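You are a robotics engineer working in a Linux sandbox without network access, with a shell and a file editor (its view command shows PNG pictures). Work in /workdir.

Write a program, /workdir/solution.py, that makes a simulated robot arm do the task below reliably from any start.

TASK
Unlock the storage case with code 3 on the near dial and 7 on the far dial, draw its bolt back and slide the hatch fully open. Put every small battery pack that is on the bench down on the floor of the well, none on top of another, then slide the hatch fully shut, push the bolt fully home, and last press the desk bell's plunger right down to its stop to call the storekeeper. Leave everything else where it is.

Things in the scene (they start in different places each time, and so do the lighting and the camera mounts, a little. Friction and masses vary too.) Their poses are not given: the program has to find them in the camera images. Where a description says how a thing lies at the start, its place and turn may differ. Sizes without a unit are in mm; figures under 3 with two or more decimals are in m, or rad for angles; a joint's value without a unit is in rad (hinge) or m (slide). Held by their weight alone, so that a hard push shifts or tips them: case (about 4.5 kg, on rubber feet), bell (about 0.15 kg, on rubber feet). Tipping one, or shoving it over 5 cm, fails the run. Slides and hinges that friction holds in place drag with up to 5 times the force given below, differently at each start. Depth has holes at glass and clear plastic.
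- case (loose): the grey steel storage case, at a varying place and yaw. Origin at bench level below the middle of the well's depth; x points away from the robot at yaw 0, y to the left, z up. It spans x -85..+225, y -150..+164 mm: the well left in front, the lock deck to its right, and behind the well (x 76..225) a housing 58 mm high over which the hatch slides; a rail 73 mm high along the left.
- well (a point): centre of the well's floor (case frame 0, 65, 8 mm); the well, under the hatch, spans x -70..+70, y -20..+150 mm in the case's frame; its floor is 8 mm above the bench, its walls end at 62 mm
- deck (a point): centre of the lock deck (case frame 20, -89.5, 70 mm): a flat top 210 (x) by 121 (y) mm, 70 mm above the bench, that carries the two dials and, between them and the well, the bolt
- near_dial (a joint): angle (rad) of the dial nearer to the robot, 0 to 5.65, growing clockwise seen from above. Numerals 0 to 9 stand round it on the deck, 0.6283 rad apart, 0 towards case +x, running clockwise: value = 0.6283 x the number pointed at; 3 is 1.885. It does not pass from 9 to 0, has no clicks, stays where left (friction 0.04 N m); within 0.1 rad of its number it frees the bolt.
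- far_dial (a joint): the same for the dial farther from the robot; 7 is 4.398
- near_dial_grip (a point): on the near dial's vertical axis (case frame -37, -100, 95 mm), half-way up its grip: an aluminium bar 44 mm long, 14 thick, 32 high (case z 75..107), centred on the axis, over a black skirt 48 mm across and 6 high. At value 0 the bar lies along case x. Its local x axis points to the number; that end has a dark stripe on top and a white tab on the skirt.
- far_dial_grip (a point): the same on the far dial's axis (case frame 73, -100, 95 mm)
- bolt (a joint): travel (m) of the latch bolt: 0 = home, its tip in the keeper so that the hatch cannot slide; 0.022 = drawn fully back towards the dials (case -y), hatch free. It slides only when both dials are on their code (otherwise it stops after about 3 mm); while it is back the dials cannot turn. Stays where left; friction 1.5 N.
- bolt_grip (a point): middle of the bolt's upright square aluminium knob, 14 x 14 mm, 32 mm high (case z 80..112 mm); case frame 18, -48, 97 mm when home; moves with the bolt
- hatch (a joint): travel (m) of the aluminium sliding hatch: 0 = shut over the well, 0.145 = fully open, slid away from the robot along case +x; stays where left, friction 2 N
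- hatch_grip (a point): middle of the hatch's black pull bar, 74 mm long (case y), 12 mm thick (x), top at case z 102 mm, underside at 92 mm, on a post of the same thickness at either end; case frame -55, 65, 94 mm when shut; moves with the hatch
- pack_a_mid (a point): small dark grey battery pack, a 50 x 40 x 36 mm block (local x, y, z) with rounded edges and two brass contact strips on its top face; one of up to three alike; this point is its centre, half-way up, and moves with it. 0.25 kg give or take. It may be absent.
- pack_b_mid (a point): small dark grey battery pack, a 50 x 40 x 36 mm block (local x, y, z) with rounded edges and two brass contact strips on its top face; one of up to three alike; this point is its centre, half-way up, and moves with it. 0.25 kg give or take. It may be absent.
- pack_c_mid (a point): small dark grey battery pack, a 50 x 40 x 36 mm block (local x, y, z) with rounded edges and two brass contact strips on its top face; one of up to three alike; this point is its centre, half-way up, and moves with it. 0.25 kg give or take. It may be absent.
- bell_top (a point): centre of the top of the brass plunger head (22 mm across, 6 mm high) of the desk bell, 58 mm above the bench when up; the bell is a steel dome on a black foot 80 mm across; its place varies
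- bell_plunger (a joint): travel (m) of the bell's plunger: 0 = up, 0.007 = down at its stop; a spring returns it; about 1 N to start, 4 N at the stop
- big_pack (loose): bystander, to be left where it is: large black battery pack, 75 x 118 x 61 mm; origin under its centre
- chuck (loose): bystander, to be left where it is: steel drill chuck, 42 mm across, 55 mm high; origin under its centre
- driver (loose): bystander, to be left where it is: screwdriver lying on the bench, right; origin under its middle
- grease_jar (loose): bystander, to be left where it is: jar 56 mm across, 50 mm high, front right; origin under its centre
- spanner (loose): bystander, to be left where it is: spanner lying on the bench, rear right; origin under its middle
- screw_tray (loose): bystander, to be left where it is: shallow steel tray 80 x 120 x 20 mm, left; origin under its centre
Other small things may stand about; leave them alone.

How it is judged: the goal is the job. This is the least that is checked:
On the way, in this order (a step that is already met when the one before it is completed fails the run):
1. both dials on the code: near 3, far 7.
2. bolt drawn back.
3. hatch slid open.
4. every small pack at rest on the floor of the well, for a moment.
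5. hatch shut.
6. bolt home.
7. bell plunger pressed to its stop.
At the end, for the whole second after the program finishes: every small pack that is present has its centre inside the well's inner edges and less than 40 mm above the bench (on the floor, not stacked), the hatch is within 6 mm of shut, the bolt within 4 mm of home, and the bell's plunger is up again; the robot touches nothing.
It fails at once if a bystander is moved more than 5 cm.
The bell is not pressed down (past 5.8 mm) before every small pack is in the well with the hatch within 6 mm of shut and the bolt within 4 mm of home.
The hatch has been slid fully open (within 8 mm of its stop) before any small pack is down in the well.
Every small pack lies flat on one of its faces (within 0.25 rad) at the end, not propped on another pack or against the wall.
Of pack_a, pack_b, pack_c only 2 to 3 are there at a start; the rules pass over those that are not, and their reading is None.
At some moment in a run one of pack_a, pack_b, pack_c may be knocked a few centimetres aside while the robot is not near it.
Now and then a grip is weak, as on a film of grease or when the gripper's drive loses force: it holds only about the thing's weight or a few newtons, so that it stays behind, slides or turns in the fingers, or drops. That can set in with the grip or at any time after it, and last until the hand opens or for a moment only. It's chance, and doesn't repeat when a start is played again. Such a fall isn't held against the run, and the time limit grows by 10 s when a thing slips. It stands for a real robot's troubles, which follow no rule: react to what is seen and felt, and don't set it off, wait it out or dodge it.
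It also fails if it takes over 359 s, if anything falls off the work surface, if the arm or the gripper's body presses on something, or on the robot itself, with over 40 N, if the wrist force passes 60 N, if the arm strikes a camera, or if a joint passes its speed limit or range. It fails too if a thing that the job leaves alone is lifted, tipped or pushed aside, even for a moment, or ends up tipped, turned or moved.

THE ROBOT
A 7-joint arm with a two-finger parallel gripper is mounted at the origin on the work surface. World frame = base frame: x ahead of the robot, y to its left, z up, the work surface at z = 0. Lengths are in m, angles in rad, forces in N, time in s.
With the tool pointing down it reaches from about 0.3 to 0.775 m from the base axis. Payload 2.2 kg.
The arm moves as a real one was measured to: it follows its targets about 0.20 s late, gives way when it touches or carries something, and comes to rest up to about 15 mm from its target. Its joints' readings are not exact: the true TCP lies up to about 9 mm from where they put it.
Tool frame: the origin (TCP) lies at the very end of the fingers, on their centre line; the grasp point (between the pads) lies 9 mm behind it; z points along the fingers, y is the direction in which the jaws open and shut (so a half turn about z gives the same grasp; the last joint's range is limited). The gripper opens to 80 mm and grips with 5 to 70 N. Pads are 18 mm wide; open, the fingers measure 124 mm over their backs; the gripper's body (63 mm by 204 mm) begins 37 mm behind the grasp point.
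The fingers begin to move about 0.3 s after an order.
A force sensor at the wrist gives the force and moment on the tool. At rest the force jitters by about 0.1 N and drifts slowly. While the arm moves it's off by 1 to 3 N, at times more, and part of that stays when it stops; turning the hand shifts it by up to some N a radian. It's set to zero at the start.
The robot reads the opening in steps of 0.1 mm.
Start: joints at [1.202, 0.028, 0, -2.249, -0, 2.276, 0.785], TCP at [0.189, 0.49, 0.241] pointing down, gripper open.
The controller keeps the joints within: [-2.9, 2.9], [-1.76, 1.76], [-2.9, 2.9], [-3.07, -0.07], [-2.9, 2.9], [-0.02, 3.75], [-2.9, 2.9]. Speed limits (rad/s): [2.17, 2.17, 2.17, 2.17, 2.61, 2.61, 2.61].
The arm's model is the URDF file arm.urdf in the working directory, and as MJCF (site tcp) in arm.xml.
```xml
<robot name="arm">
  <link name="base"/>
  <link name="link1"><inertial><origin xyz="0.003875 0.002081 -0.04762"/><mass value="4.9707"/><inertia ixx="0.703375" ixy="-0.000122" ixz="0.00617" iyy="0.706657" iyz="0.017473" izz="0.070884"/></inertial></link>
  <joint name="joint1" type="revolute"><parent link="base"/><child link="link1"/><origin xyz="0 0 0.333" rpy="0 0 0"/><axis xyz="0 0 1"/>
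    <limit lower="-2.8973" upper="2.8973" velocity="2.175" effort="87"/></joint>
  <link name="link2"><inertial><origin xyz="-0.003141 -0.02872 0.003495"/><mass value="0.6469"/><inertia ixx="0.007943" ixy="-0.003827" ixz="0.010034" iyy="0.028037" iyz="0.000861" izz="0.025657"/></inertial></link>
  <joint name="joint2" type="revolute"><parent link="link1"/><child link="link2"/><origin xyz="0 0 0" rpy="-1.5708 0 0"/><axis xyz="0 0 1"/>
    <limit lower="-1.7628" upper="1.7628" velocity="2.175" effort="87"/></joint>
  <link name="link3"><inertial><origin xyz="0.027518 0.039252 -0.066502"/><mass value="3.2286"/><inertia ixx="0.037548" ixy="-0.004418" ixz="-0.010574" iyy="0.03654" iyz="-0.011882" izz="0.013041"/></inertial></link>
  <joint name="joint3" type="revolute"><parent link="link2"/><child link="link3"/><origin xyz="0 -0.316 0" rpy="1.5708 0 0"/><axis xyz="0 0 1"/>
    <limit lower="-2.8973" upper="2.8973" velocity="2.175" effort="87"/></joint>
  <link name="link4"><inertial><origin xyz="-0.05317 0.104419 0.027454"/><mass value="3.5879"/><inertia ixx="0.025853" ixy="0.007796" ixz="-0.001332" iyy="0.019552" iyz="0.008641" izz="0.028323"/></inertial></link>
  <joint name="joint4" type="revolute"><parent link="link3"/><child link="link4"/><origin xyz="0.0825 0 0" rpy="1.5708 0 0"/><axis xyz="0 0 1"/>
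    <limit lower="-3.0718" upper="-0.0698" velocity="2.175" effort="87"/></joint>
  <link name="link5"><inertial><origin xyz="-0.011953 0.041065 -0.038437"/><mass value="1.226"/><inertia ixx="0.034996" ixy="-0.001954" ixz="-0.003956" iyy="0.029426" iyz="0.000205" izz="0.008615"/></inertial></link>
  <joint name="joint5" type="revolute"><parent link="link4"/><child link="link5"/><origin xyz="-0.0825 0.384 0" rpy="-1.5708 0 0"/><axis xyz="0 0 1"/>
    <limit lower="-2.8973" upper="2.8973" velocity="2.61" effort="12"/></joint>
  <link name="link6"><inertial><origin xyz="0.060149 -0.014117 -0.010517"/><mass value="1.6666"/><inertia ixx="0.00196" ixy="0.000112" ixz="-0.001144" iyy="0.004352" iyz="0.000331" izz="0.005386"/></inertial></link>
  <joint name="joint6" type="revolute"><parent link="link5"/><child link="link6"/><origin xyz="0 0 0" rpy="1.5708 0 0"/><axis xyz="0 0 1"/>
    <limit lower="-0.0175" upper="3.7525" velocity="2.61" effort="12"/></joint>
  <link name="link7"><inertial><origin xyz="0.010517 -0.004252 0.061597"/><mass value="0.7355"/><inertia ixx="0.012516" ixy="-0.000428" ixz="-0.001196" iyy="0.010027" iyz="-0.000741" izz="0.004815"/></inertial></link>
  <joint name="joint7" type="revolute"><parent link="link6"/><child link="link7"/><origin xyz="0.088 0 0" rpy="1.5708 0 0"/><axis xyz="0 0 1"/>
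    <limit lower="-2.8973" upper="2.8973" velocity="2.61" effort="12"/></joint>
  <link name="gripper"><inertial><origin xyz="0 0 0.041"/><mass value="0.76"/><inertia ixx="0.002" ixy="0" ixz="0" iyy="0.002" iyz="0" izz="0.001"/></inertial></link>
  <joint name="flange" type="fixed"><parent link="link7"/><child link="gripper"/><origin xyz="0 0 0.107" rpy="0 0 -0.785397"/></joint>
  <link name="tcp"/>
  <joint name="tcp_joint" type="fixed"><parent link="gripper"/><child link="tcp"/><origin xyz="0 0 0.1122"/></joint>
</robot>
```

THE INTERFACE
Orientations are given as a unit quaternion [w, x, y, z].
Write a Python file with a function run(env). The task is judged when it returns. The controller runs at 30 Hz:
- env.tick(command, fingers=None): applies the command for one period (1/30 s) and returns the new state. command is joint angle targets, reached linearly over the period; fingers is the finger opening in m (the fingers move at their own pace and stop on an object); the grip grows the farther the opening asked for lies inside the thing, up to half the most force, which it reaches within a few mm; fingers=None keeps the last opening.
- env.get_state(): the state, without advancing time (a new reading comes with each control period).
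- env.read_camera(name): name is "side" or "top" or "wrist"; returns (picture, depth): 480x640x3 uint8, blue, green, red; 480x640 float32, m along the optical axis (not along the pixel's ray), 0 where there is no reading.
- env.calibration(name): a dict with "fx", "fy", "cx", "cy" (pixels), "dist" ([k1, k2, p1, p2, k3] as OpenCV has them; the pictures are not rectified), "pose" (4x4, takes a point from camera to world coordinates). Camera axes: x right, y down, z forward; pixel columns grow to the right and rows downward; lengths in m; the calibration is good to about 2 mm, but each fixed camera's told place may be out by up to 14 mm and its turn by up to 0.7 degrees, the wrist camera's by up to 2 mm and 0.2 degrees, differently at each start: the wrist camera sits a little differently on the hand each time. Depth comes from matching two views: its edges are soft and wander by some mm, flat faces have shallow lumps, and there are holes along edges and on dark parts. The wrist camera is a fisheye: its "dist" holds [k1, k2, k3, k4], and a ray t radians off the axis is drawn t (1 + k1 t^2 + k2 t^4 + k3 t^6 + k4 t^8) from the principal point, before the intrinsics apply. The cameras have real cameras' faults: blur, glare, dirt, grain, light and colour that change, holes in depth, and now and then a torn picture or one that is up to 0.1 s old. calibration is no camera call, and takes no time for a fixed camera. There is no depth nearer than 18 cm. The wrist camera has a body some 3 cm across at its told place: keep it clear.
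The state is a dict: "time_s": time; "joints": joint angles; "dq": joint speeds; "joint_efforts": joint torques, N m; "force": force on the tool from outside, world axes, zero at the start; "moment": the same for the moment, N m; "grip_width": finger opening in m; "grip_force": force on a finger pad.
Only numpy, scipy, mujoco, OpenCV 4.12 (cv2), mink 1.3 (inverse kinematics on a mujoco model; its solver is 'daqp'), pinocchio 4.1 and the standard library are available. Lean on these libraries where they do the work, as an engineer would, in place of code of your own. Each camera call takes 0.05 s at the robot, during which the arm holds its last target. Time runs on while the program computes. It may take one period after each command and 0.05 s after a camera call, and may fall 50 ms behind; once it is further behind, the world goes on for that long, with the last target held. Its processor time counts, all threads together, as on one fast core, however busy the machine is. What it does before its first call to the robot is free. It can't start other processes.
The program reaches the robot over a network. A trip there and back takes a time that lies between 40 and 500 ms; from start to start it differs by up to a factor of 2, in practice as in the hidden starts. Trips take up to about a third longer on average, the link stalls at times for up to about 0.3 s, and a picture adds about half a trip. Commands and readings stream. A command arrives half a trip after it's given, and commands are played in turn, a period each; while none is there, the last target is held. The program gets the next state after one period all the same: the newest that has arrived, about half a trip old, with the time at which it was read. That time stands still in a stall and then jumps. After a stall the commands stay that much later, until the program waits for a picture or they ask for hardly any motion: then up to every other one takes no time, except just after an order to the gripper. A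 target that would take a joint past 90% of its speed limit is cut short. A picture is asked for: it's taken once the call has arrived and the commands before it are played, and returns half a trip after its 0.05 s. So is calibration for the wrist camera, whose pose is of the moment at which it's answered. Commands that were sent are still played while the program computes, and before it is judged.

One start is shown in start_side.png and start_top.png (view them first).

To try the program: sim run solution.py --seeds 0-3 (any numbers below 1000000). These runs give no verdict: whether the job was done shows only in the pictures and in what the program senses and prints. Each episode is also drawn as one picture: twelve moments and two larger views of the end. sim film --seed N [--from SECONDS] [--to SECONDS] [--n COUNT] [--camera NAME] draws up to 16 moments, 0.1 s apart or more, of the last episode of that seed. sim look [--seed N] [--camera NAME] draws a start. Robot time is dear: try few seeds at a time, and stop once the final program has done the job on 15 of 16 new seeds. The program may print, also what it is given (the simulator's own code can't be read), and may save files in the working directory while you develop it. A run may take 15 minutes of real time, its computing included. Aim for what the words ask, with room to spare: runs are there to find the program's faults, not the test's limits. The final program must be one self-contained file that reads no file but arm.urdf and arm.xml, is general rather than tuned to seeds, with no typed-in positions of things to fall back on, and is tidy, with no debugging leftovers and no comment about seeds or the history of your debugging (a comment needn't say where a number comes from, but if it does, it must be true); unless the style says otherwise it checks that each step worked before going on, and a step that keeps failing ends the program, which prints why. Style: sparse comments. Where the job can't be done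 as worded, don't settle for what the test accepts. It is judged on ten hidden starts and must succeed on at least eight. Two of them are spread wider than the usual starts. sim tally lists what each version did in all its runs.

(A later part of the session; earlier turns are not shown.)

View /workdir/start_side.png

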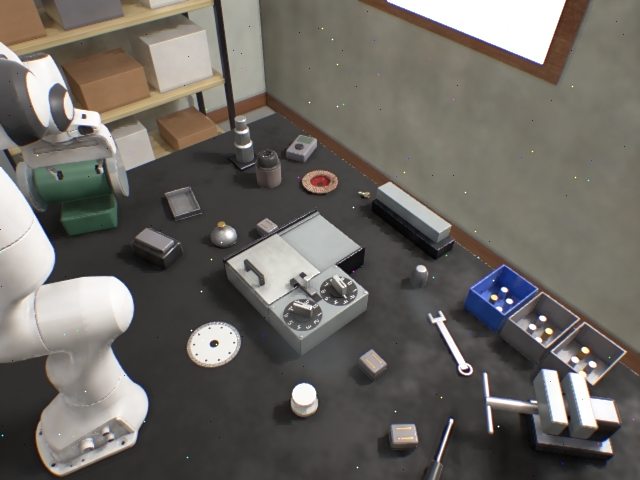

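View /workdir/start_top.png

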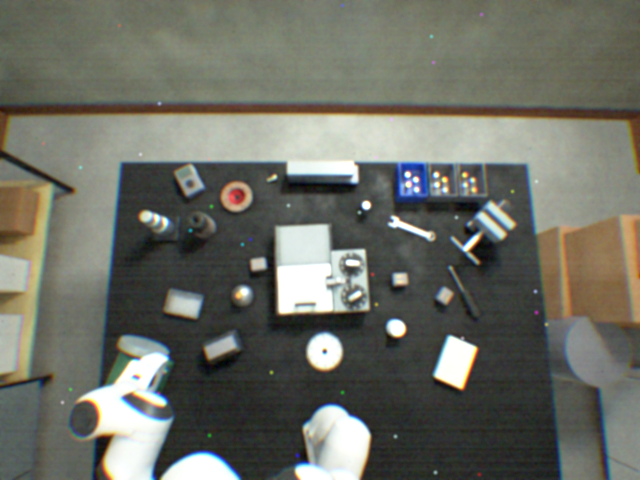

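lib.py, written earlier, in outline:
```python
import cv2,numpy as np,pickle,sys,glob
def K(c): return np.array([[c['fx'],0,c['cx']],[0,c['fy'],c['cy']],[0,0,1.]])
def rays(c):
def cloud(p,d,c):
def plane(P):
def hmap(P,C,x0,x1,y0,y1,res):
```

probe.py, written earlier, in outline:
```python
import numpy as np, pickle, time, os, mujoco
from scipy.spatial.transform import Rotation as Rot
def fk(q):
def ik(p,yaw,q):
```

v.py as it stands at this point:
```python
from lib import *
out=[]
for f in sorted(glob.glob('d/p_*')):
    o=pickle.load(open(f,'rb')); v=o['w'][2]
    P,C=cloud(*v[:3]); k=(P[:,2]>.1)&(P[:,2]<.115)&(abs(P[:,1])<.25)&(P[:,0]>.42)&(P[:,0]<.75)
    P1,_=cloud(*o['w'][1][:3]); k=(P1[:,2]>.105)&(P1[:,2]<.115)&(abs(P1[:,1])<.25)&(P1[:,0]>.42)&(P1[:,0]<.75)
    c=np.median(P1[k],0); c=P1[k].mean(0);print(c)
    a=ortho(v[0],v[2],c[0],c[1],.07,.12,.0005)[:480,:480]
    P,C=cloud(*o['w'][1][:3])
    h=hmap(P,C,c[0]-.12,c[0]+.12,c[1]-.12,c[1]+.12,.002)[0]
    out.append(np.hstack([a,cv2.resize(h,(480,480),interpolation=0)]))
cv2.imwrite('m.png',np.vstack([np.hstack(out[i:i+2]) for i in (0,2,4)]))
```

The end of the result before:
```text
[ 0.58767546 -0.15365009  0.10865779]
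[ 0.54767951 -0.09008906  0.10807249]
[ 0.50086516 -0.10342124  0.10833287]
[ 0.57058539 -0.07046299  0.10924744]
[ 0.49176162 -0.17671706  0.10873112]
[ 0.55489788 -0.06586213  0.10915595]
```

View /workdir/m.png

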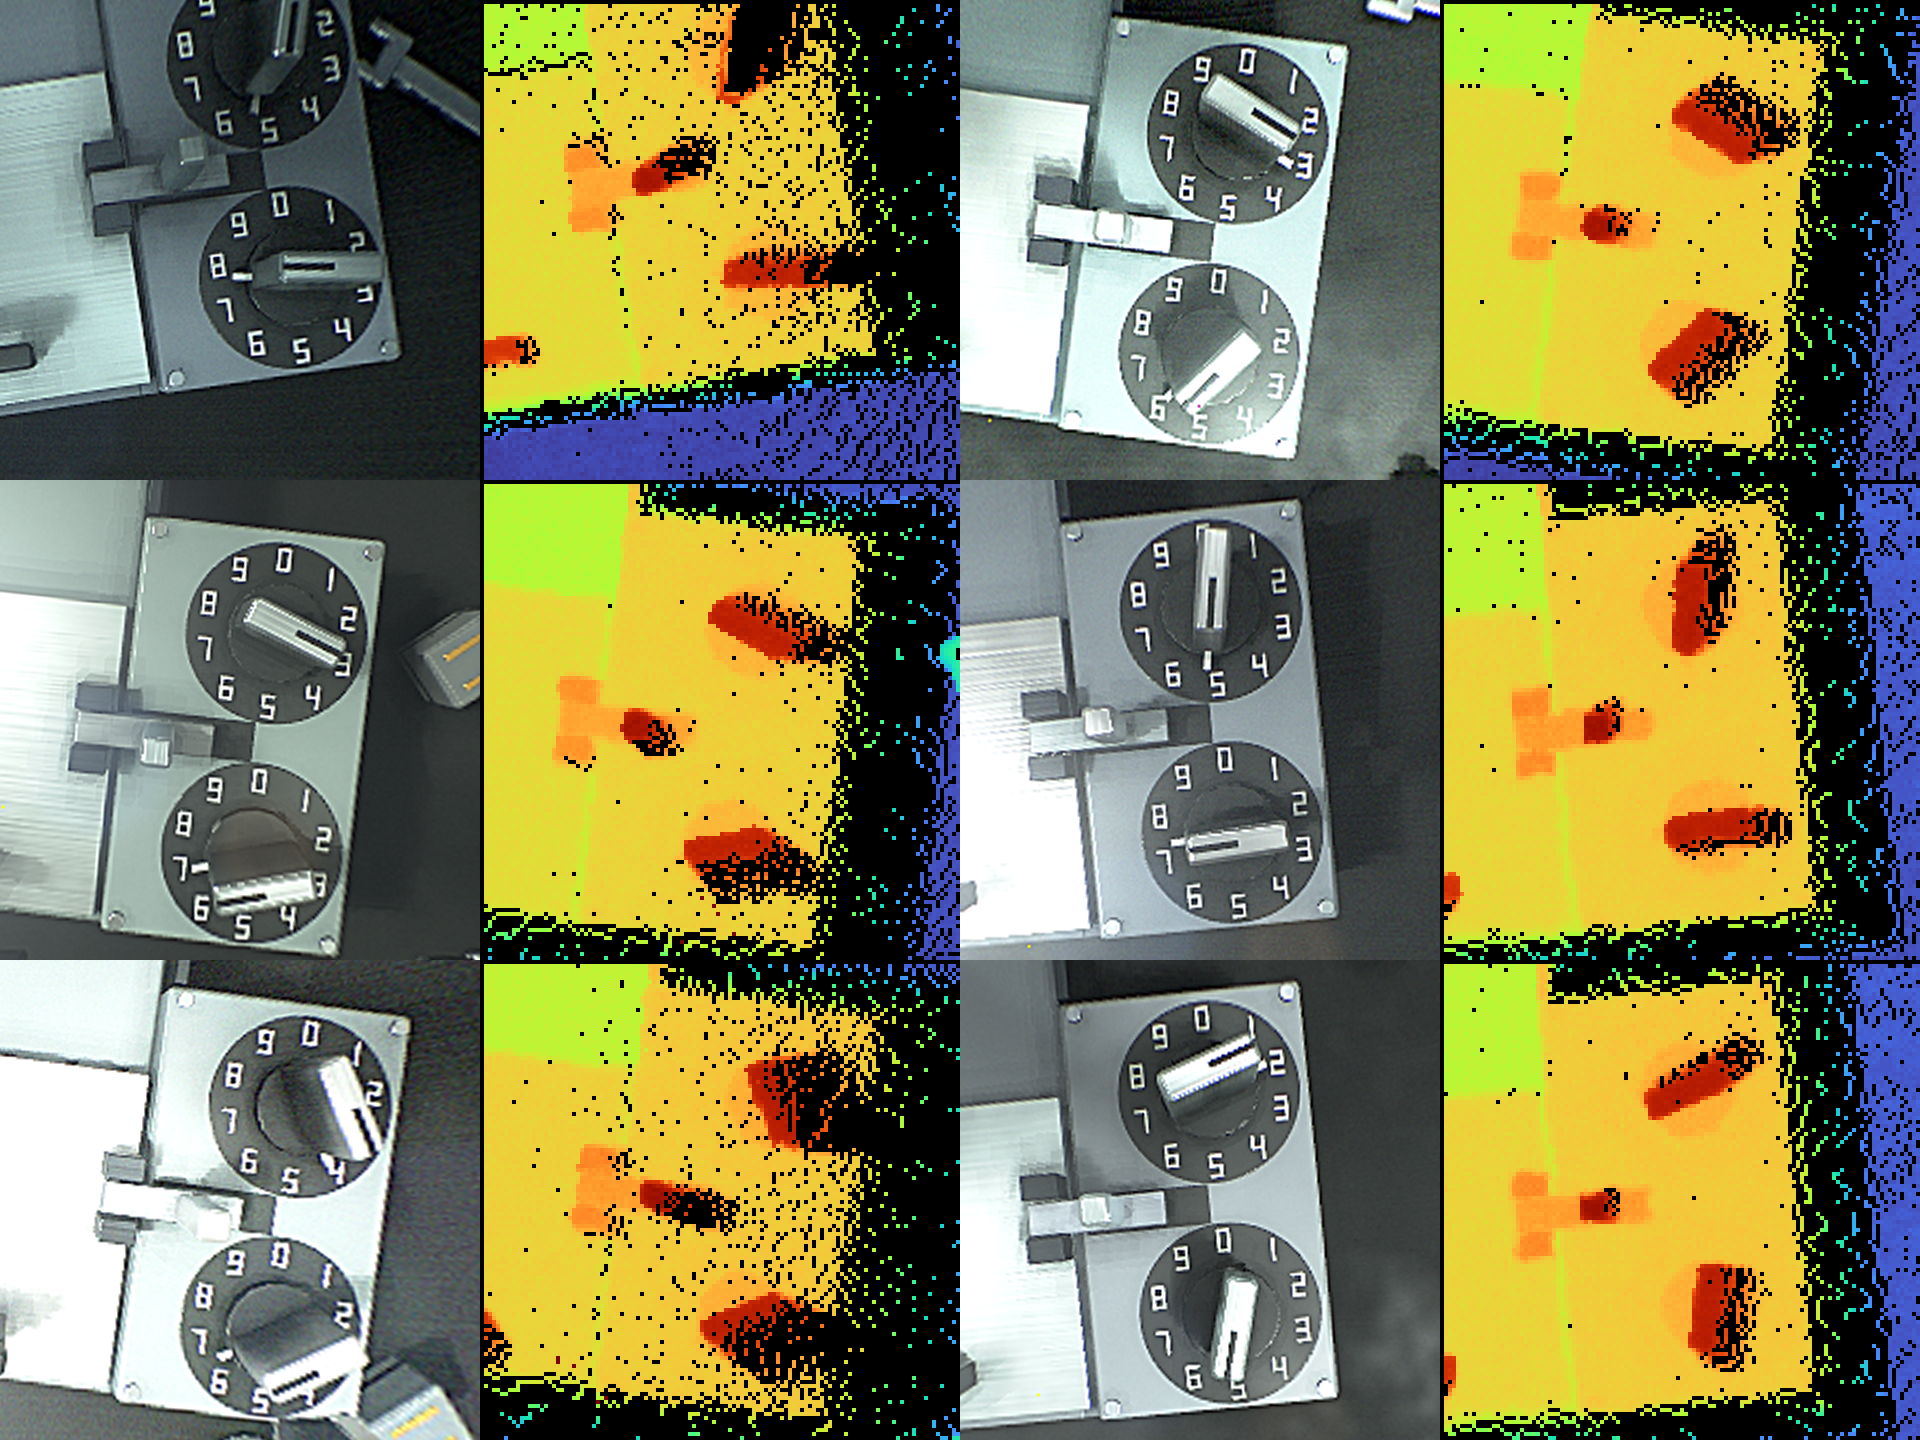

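```bash
cd /workdir; cat > v.py <<'E'
from lib import *
import mujoco
from probe import m,d,fk
np.set_printoptions(precision=3,suppress=True,linewidth=170)
o=pickle.load(open('d/p_36300.pkl','rb')); L=o['log']
A=[];b=[]
for k in range(8):
    qd=L[k*90+89][0]; s=o['w'][k][3]; q=s['joints']; d.qpos[:]=q; d.qvel[:]=0; mujoco.mj_forward(m,d)
    J=np.zeros((6,7)); mujoco.mj_jacSite(m,d,J[:3],J[3:],0)
    print((s['joint_efforts']-d.qfrc_bias),(qd-q)*1000)
for off in [0,.05,.1122]:
  A=[];b=[]
  for k in range(8):
    qd=L[k*90+89][0]; s=o['w'][k][3]; q=s['joints']; d.qpos[:]=q; d.qvel[:]=0; mujoco.mj_forward(m,d)
    J=np.zeros((6,7)); mujoco.mj_jac(m,d,J[:3],J[3:],d.site_xpos[0]+[0,0,off],8); e=qd-q
    A.append(np.c_[np.diag(e),J[:3].T@J[:3]@e,J[3:].T@J[3:]@e]); b.append(np.mean([l[1]['joint_efforts'] for l in L[k*90+85:k*90+90]],0)-d.qfrc_bias)
  A=np.vstack(A);b=np.concatenate(b); w=np.linalg.lstsq(A,b,rcond=None); print(off,w[0],w[1])
for i in range(90,180,4):
    q,s=L[i]; print(i,s['time_s'],fk(q)[:3,3],fk(s['joints'])[:3,3],s['force'],s['moment'])
for i in range(270,360,4):
    q,s=L[i]; print(i,s['time_s'],fk(q)[:3,3],fk(s['joints'])[:3,3],s['force'],s['moment'])
E
python3 v.py
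```

```text
[-0.075 -0.073  0.665  1.157  0.166 -0.308  0.398] [ -6.355   7.569  10.007  17.833  -0.007 -16.11   17.573]
[-0.375 -1.518  0.552  0.183 -0.175  0.294 -0.407] [-11.676 -18.743   9.959 -11.833  -0.003   6.098 -17.964]
[-0.821 -0.081  0.274 -0.681 -0.182  0.564 -0.399] [-14.731  -5.774   9.961 -14.067  -0.011  21.944 -19.806]
[-0.801  0.002  0.303 -0.888 -0.186  0.546 -0.411] [-14.73   -5.618   9.959 -15.706  -0.017  23.461 -19.789]
[-0.795 -1.973  0.29   0.752 -0.217 -0.693 -0.409] [-14.729 -21.722   9.959  -0.213  -0.011 -29.434 -19.574]
[-0.871 -2.152  0.099  1.014  0.211 -0.397  0.397] [-11.753 -21.721   9.962  -0.216  -0.006 -22.922  14.297]
[-0.704  0.043  0.336  0.951 -0.195 -0.729 -0.392] [-13.724   6.955   9.924  18.989  -0.005 -26.451 -18.943]
[-0.74  -0.021  0.356 -0.804 -0.178  0.511 -0.39 ] [-13.726  -5.772   9.927 -15.072  -0.02   21.424 -18.935]
0 [  39.672   37.362   50.485   31.955 -414.083   23.698   11.492  377.928   12.358] [0.311]
0.05 [ 39.883  34.074  50.229  28.763 304.169  24.596  10.621 383.825  13.418] [0.147]
0.1122 [  39.722   30.069   50.315   26.391 1925.915   24.913   10.364  385.544   13.725] [0.069]
90 5.1 [0.42 0.3  0.25] [0.419 0.297 0.248] [ 6.137 -6.013 -0.102] [-0.179 -0.225 -0.077]
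94 5.2333 [0.421 0.294 0.25 ] [0.419 0.297 0.248] [ 6.186 -6.007  0.052] [-0.183 -0.224 -0.073]
98 5.35 [0.423 0.282 0.25 ] [0.419 0.297 0.248] [ 6.243 -5.826  0.194] [-0.19  -0.225 -0.076]
102 5.475 [0.426 0.264 0.25 ] [0.419 0.297 0.248] [ 6.11  -5.995 -0.009] [-0.189 -0.223 -0.077]
106 5.6167 [0.43  0.241 0.25 ] [0.419 0.297 0.248] [ 5.806 -5.618  0.233] [-0.157 -0.201 -0.07 ]
110 5.7667 [0.434 0.215 0.25 ] [0.421 0.293 0.248] [ 6.338 -6.051  0.165] [-0.145 -0.193 -0.069]
114 5.9 [0.439 0.187 0.25 ] [0.427 0.283 0.247] [ 6.111 -6.595  0.966] [-0.128 -0.211 -0.078]
118 6.0167 [0.444 0.157 0.25 ] [0.433 0.269 0.245] [ 6.227 -5.361  0.416] [-0.123 -0.23  -0.07 ]
122 6.1583 [0.449 0.128 0.25 ] [0.44  0.245 0.243] [ 5.655 -5.871  0.293] [-0.152 -0.241 -0.073]
126 6.3 [0.454 0.098 0.25 ] [0.446 0.216 0.243] [ 5.278 -7.235 -0.007] [-0.166 -0.247 -0.07 ]
130 6.4167 [0.458 0.071 0.25 ] [0.45  0.19  0.244] [ 5.05  -5.753 -0.831] [-0.175 -0.242 -0.071]
134 6.5583 [0.462 0.047 0.25 ] [0.455 0.157 0.244] [ 4.542 -7.797 -0.304] [-0.183 -0.245 -0.072]
138 6.6667 [0.466 0.027 0.25 ] [0.458 0.132 0.245] [ 7.56  -6.648 -0.228] [-0.19  -0.25  -0.075]
142 6.8333 [0.468 0.011 0.25 ] [0.463 0.095 0.245] [ 6.817 -7.059  0.548] [-0.203 -0.252 -0.079]
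146 6.95 [0.47  0.002 0.25 ] [0.467 0.071 0.246] [ 5.987 -6.499  0.476] [-0.225 -0.249 -0.075]
150 7.0917 [0.47 0.   0.25] [0.47  0.045 0.246] [ 5.941 -6.22   0.589] [-0.228 -0.264 -0.067]
154 7.225 [ 0.47 -0.    0.25] [0.471 0.025 0.246] [ 6.499 -6.444 -0.05 ] [-0.244 -0.258 -0.071]
158 7.3417 [0.47 0.   0.25] [0.472 0.012 0.246] [ 7.112 -7.132  0.095] [-0.252 -0.246 -0.066]
162 7.4833 [ 0.47 -0.    0.25] [0.472 0.003 0.246] [ 6.381 -6.515 -0.147] [-0.254 -0.25  -0.073]
166 7.625 [ 0.47 -0.    0.25] [0.472 0.001 0.246] [ 6.272 -6.121 -0.313] [-0.194 -0.246 -0.075]
170 7.7667 [ 0.47 -0.    0.25] [0.472 0.001 0.246] [ 6.385 -6.21  -0.074] [-0.198 -0.246 -0.072]
174 7.8833 [0.47 0.   0.25] [0.472 0.001 0.246] [ 6.347 -6.284 -0.046] [-0.183 -0.248 -0.074]
178 8.0333 [ 0.47 -0.    0.25] [0.472 0.001 0.246] [ 6.298 -6.246 -0.119] [-0.184 -0.253 -0.068]
270 12.7833 [ 0.47 -0.08  0.2 ] [ 0.471 -0.078  0.201] [ 6.224 -6.195  0.032] [-0.201 -0.246 -0.073]
274 12.9 [ 0.47  -0.08   0.199] [ 0.471 -0.078  0.201] [ 6.317 -6.073  0.051] [-0.202 -0.248 -0.072]
278 13.0417 [ 0.47  -0.08   0.196] [ 0.471 -0.078  0.201] [ 6.268 -6.141  0.095] [-0.201 -0.249 -0.068]
282 13.175 [ 0.47  -0.08   0.193] [ 0.471 -0.078  0.201] [ 6.294 -6.194 -0.109] [-0.196 -0.252 -0.069]
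286 13.2917 [ 0.47  -0.08   0.188] [ 0.471 -0.078  0.201] [ 6.215 -6.172 -0.061] [-0.202 -0.241 -0.074]
290 13.4417 [ 0.47  -0.08   0.183] [ 0.471 -0.078  0.2  ] [ 5.997 -5.962  0.294] [-0.197 -0.238 -0.07 ]
294 13.55 [ 0.47  -0.08   0.177] [ 0.472 -0.078  0.199] [ 6.117 -5.962  0.186] [-0.194 -0.237 -0.081]
298 13.7 [ 0.47  -0.08   0.171] [ 0.472 -0.078  0.195] [ 6.336 -6.357  0.029] [-0.194 -0.242 -0.071]
302 13.8417 [ 0.47  -0.08   0.166] [ 0.472 -0.078  0.19 ] [ 5.935 -6.533  0.219] [-0.199 -0.244 -0.072]
306 13.975 [ 0.47 -0.08  0.16] [ 0.471 -0.078  0.185] [ 5.549 -6.238  1.139] [-0.2   -0.241 -0.071]
310 14.1167 [ 0.47  -0.08   0.154] [ 0.471 -0.078  0.179] [ 6.404 -6.377  0.371] [-0.199 -0.247 -0.071]
314 14.25 [ 0.47  -0.08   0.149] [ 0.471 -0.078  0.173] [ 6.379 -6.43   0.005] [-0.194 -0.253 -0.079]
318 14.3833 [ 0.47  -0.08   0.145] [ 0.471 -0.078  0.167] [ 6.39  -6.817  0.111] [-0.196 -0.242 -0.077]
322 14.5167 [ 0.47  -0.08   0.142] [ 0.471 -0.078  0.161] [ 6.336 -5.933  0.326] [-0.193 -0.243 -0.075]
326 14.65 [ 0.47 -0.08  0.14] [ 0.471 -0.078  0.156] [ 6.1   -6.536  0.066] [-0.197 -0.241 -0.077]
330 14.7583 [ 0.47 -0.08  0.14] [ 0.472 -0.078  0.152] [ 6.182 -6.299  0.142] [-0.193 -0.25  -0.074]
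334 14.9 [ 0.47 -0.08  0.14] [ 0.472 -0.078  0.147] [ 5.937 -6.566 -0.215] [-0.201 -0.254 -0.073]
338 15.05 [ 0.47 -0.08  0.14] [ 0.472 -0.078  0.144] [ 6.085 -6.538  0.265] [-0.194 -0.242 -0.071]
342 15.175 [ 0.47 -0.08  0.14] [ 0.472 -0.078  0.142] [ 6.144 -6.182  0.105] [-0.209 -0.237 -0.073]
346 15.3167 [ 0.47 -0.08  0.14] [ 0.472 -0.078  0.141] [ 6.27  -6.456  0.022] [-0.194 -0.249 -0.074]
350 15.4417 [ 0.47 -0.08  0.14] [ 0.472 -0.078  0.141] [ 6.155 -6.379  0.149] [-0.198 -0.25  -0.069]
354 15.575 [ 0.47 -0.08  0.14] [ 0.472 -0.078  0.141] [ 6.173 -6.431  0.281] [-0.195 -0.235 -0.076]
358 15.7 [ 0.47 -0.08  0.14] [ 0.472 -0.078  0.141] [ 6.134 -6.403  0.142] [-0.198 -0.247 -0.061]
```

```bash
cd /workdir; cat > v.py <<'E'
from lib import *
import mujoco
from probe import m,d,fk
np.set_printoptions(precision=3,suppress=True,linewidth=170)
for f in sorted(glob.glob('d/p_*'))[:2]:
  L=pickle.load(open(f,'rb'))['log']; R=[];V=[];G=[]
  for q,s in L:
    d.qpos[:]=s['joints']; d.qvel[:]=s['dq']; mujoco.mj_forward(m,d); R.append(s['joint_efforts']-d.qfrc_bias); V.append(s['dq']); G.append(d.qfrc_bias.copy())
  R=np.array(R);V=np.array(V)
  for j in range(7):
    e=[-3,-.5,-.15,-.05,-.015,.015,.05,.15,.5,3]
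    print(j+1,np.array([np.median(R[k,j]) if (k:=(V[:,j]>a)&(V[:,j]<b)).sum()>2 else np.nan for a,b in zip(e,e[1:])]))
o=pickle.load(open('d/p_35404.pkl','rb'))
a=cv2.resize(o['w'][7][0][240:400,140:540],None,fx=3,fy=3,interpolation=2)
b=cv2.resize(o['w'][7][0][40:240,140:540],None,fx=3,fy=3,interpolation=2)
cv2.imwrite('m.png',np.vstack([b,a]))
E
python3 v.py
```

View /workdir/m.png

View /workdir/pics/film_5_2.png

```text
1 [   nan -0.702 -0.894 -0.69  -0.788    nan    nan    nan    nan]
2 [   nan -2.274 -1.952 -2.285 -1.144  0.06   0.02     nan    nan]
3 [   nan    nan    nan -0.692  0.271    nan    nan    nan    nan]
4 [   nan -0.693 -0.7   -0.963  0.177  0.965  0.926    nan    nan]
5 [   nan    nan    nan    nan -0.179    nan    nan    nan    nan]
6 [   nan    nan -0.713 -0.702 -0.124  0.558  0.559  0.519    nan]
7 [-0.34  -0.396 -0.398 -0.394 -0.399  0.389  0.382  0.357  0.402]
1 [   nan -0.697 -0.888 -0.945 -0.789    nan    nan    nan    nan]
2 [   nan -2.258 -1.95  -2.322 -1.214  0.295  0.013    nan    nan]
3 [   nan    nan    nan -0.737  0.273    nan    nan    nan    nan]
4 [   nan -0.704 -0.698 -0.962  0.177  0.96   0.935    nan    nan]
5 [   nan    nan    nan    nan -0.178    nan    nan    nan    nan]
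6 [   nan    nan -0.707 -0.705 -0.119  0.551  0.558  0.518    nan]
7 [-0.343 -0.396 -0.399 -0.394 -0.398  0.395  0.376  0.357  0.401]
```

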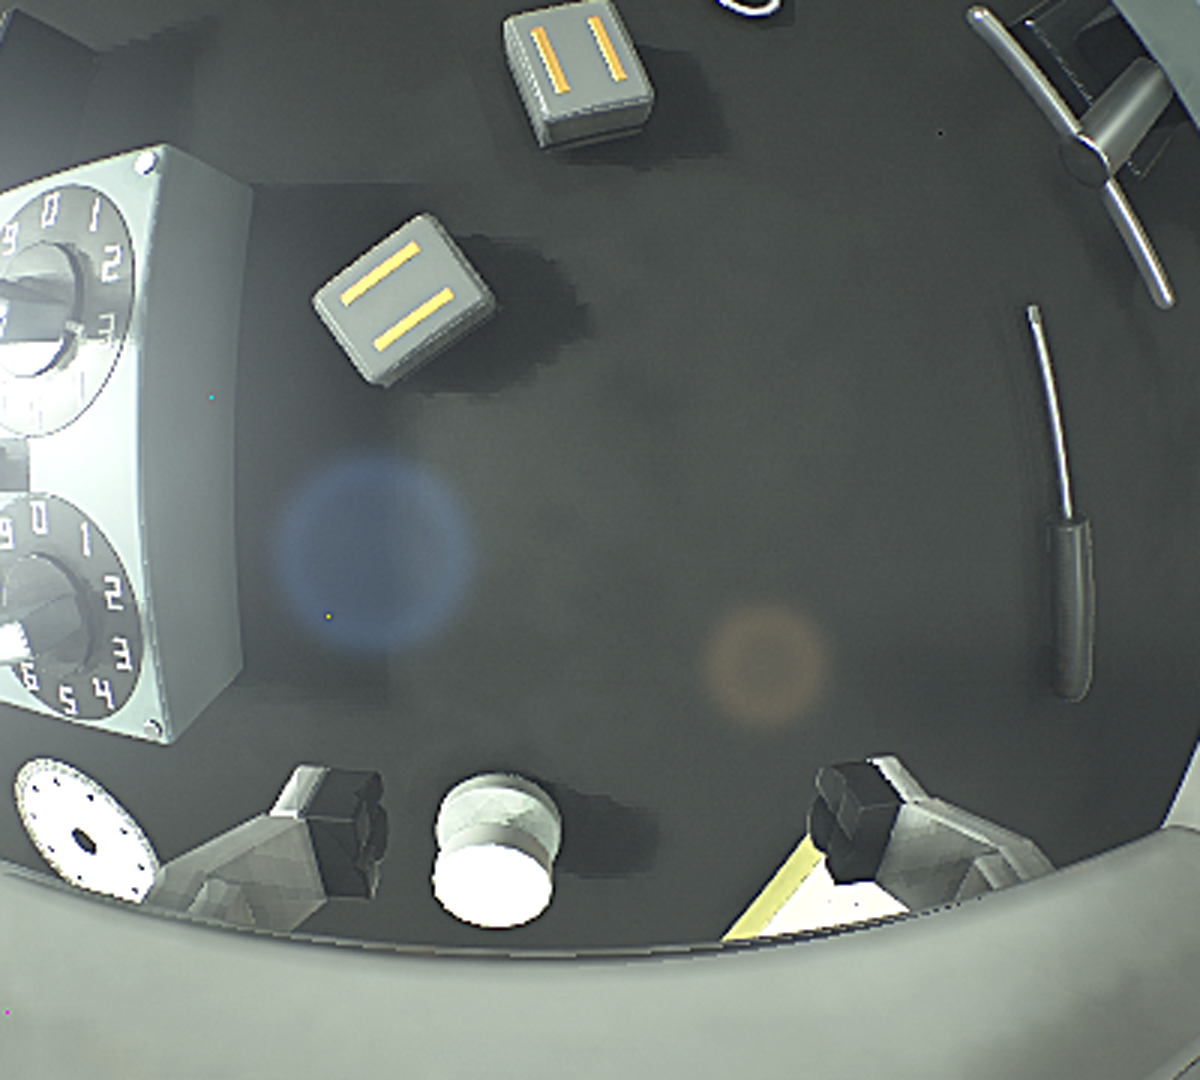

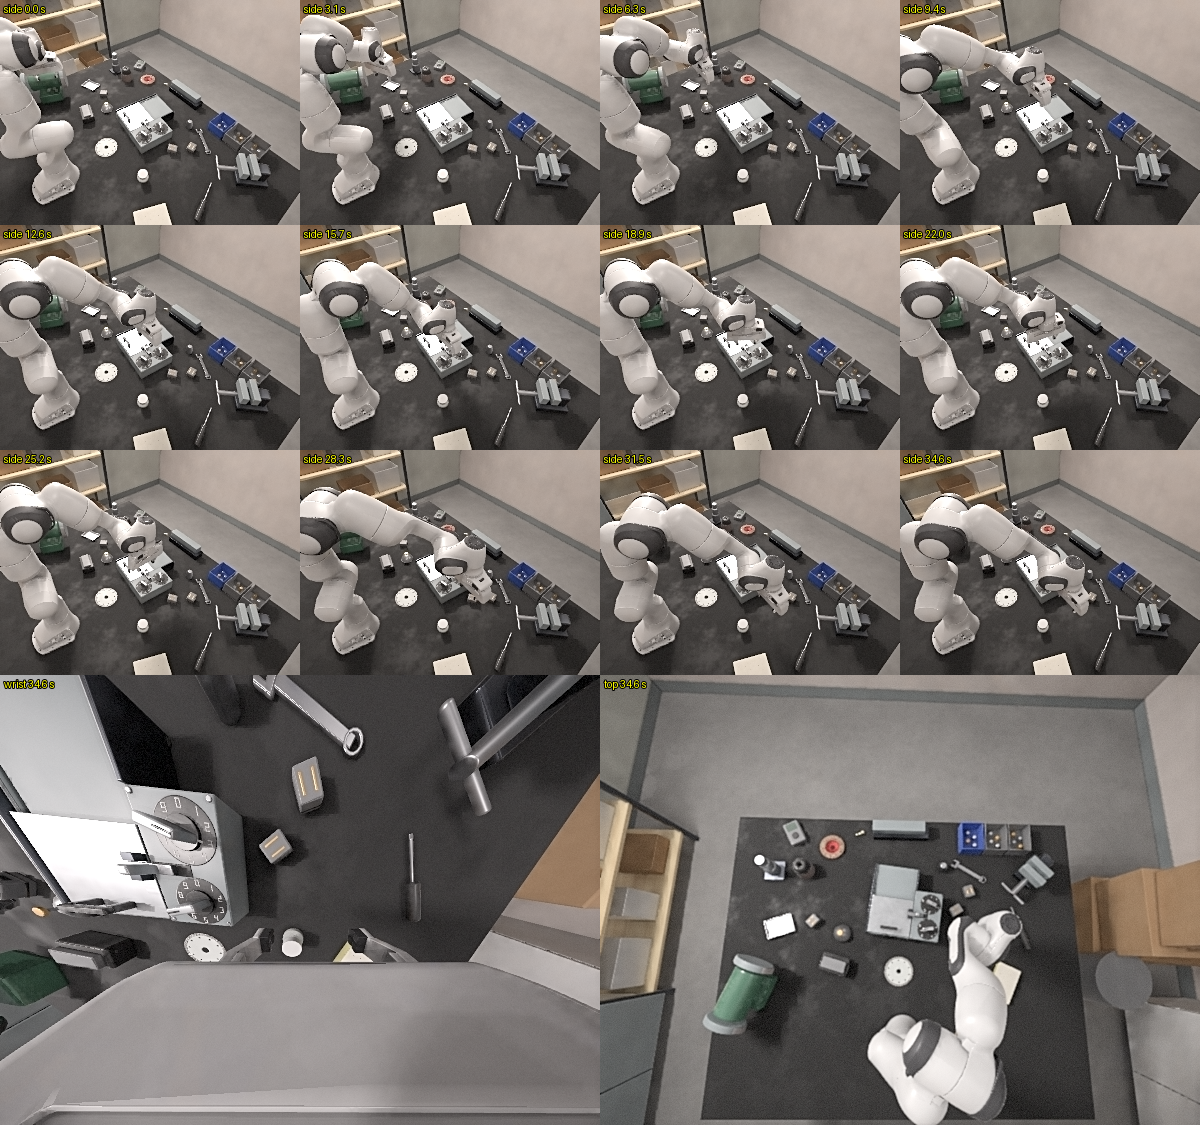

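```bash
cd /workdir; mkdir -p t; cat > probe2.py <<'E'
import pickle
def run(env):
    c=env.calibration('top'); p,d=env.read_camera('top'); k=int(c['pose'][0,3]*1e7)
    pickle.dump((p,d,c),open('/workdir/t/%d.pkl'%k,'wb')); print('key',k)
E
sim run probe2.py --seeds 0-35 > t.log; python3 - <<'E'
import re,json
from lib import *
t=open('t.log').read(); m={int(a):int(b) for a,b in re.findall(r'seed (\d+): ran.*?key (\d+)',t,re.S)}
json.dump(m,open('keys.json','w')); out=[]
for s,k in m.items():
    v=pickle.load(open(f't/{k}.pkl','rb')); P,C=cloud(*v); w,_=plane(P); P[:,2]-=P[:,:2]@w[:2]+w[2]
    h=hmap(P,C,.2,.9,-.65,.65,.005)[0]; h=cv2.resize(h,None,fx=1.6,fy=1.6,interpolation=0); cv2.putText(h,str(s),(190,215),0,.6,(255,255,255),2); out.append(h)
cv2.imwrite('m.png',np.vstack([np.hstack(out[i:i+4]) for i in range(0,36,4)]))
E
```

View /workdir/m.png

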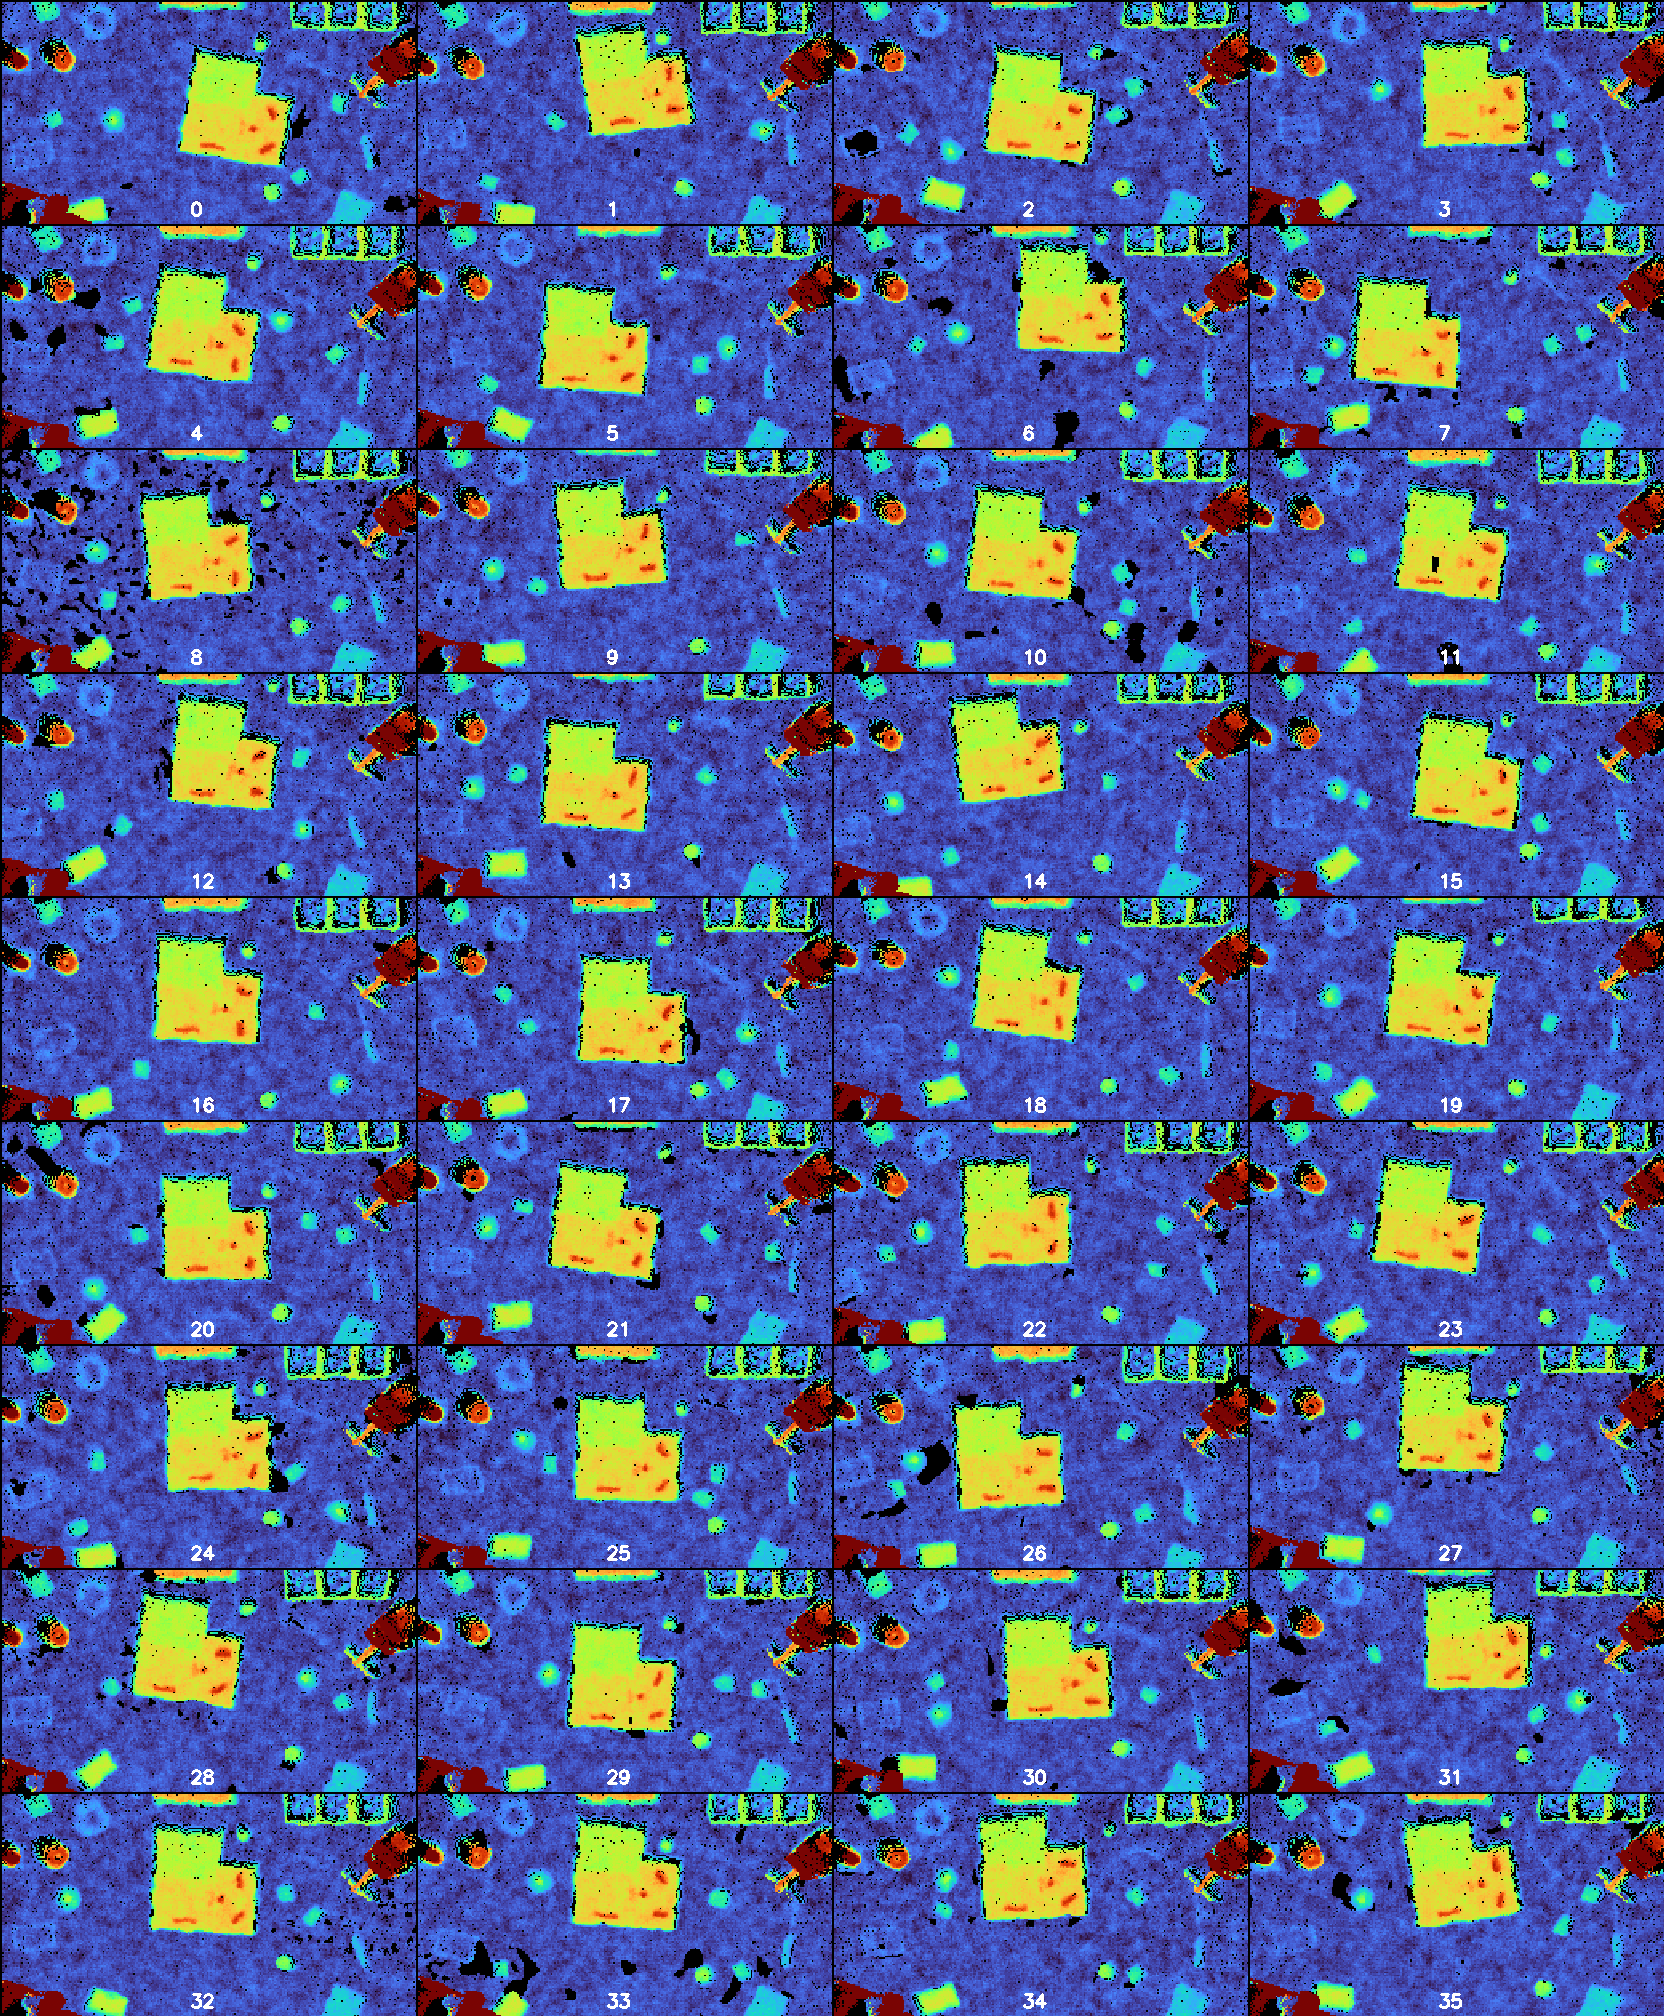

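```bash
cd /workdir; cat > v.py <<'E'
from lib import *
np.set_printoptions(precision=1,suppress=True,linewidth=170)
o=pickle.load(open('d/p_37153.pkl','rb')); v=o['w'][1]
P,C=cloud(*v[:3]); w,_=plane(P); P[:,2]-=P[:,:2]@w[:2]+w[2]
k=(P[:,2]>.045)&(P[:,2]<.08)&(abs(P[:,1]-.03)<.2)&(P[:,0]>.4)&(P[:,0]<.78)&~((P[:,0]>.69)&(P[:,1]<-.08))
from scipy.spatial import cKDTree
Q=P[k]; Q=Q[cKDTree(Q).query(Q,8)[0][:,-1]<.005]
r=cv2.minAreaRect(Q[:,:2].astype('f4')); print(r); a=np.radians((r[2]+45)%90-45); R=np.array([[np.cos(a),-np.sin(a)],[np.sin(a),np.cos(a)]])
P[:,:2]=(P[:,:2]-r[0])@R+[.07,.007]
for nm,ax,c,rng in [('y@x=-20',1,-.02,np.r_[-156:-144:2,-36:-16:2,146:170:2]),('y@x=180',1,.18,np.r_[-48:-16:2,146:170:2]),('y@x=18',1,.018,np.r_[-90:4:3]),('y@x=34',1,.034,np.r_[-40:4:3]),('x@y=120',0,.12,np.r_[-92:-70:2,66:90:2,216:232:2]),('x@y=-55',0,-.055,np.r_[-92:-78:2,118:132:2]),('x@y=-18',0,-.018,np.r_[-10:46:3]),('x@y=65',0,.065,np.r_[-70:-40:2])]:
    print(nm,' '.join('%d:%.0f'%(t,1000*np.median(P[k,2])) for t in rng if (k:=(abs(P[:,1-ax]-c)<.005)&(abs(P[:,ax]-t/1000)<.001)).any()))
o=pickle.load(open('d/p_36300.pkl','rb')); v=o['w'][0]
P,C=cloud(*v[:3]); w,_=plane(P); P[:,2]-=P[:,:2]@w[:2]+w[2]
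k=(np.hypot(P[:,0]-.53,P[:,1]-.29)<.06)&(P[:,2]>.053); c=P[k].mean(0); r=np.hypot(*(P-c)[:,:2].T)
print(c,[(t,round(1000*np.median(P[abs(r-t/1000)<.001,2]))) for t in range(1,48,2)])
k=(np.hypot(P[:,0]-.5,P[:,1]-.38)<.03);print(P[k,2].std()*1000)
for n in (0,6):
  P,C=cloud(*o['w'][n][:3])
P,C=cloud(*o['top'])
for nm,x,y in [('vise',.7,-.58),('jack',.72,.6),('can',.72,.46),('pad',.2,-.44)]:
    k=np.hypot(P[:,0]-x,P[:,1]-y)<.07; print(nm,np.percentile(P[k,2],97)*1000)
P,C=cloud(*o['side']); k=(C[:,1].astype(int)>C[:,2]+25.)&(P[:,0]<.4)&(P[:,1]>.3)&(P[:,2]>0)&(P[:,2]<.3); print(np.percentile(P[k],[1,50,99],axis=0)*1000)
E
python3 v.py
```

```text
((0.5970275402069092, 0.036677196621894836), (0.30955860018730164, 0.3131375312805176), 5.16160249710083)
y@x=-20 -156:57 -154:62 -150:65 -148:69 -146:69 -36:69 -34:70 -32:68 -30:64 -28:63 -26:66 -24:68 -22:68 -20:69 -18:68 146:68 148:69 150:68 152:67 154:68 156:70 158:72 160:71 162:69 164:67 166:64
y@x=180 -48:-0 -46:3 -44:10 -42:15 -40:36 -36:61 -34:73 -32:72 -30:60 -28:56 -26:58 -24:58 -22:59 -20:59 -18:59 146:58 148:57 150:59 152:61 154:62 156:62 158:67 160:71 162:71 164:70 168:65
y@x=18 -90:70 -87:71 -84:70 -81:70 -78:71 -75:78 -72:80 -69:81 -66:80 -63:80 -60:86 -57:96 -54:107 -51:112 -48:111 -45:111 -42:94 -39:80 -36:80 -33:80 -30:80 -27:80 -24:80 -21:80 -18:79 -15:80 -12:80 -9:75 -6:69 -3:69 0:68 3:69
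y@x=34 -40:70 -37:70 -34:70 -31:68 -28:66 -25:81 -22:84 -19:84 -16:83 -13:83 -10:83 -7:72 -4:68 -1:69 2:68
x@y=120 -90:50 -88:53 -84:58 -80:65 -78:68 -76:69 -74:68 -72:68 66:68 68:68 70:69 72:68 74:68 76:68 78:65 80:61 82:59 84:58 86:57 88:57 216:58 218:57 220:56 222:55 226:51 230:45
x@y=-55 -90:54 -84:68 -82:70 -80:71 118:70 120:70 122:68 124:65 126:63 128:60 130:56
x@y=-18 -10:68 -7:69 -4:75 -1:83 2:83 5:83 8:83 11:78 14:80 17:80 20:80 23:80 26:79 29:84 32:83 35:84 38:82 41:72 44:69
x@y=65 -70:73 -68:76 -64:92 -62:95 -60:97 -58:102 -56:102 -54:81 -52:84 -50:94 -48:69 -46:69 -44:69 -42:68
[0.5 0.3 0.1] [(1, 58), (3, 58), (5, 58), (7, 58), (9, 57), (11, 48), (13, 39), (15, 37), (17, 36), (19, 35), (21, 33), (23, 32), (25, 31), (27, 29), (29, 27), (31, 24), (33, 21), (35, 16), (37, 10), (39, 5), (41, 2), (43, 1), (45, 0), (47, 0)]
0.8399976106307429
vise 143.6788678369633
jack 160.18054996980402
can 106.654868615176
pad 32.83030961250232
[[ 65.8 541.5  13.2]
 [157.  578.  172.9]
 [231.6 647.3 209.7]]
```

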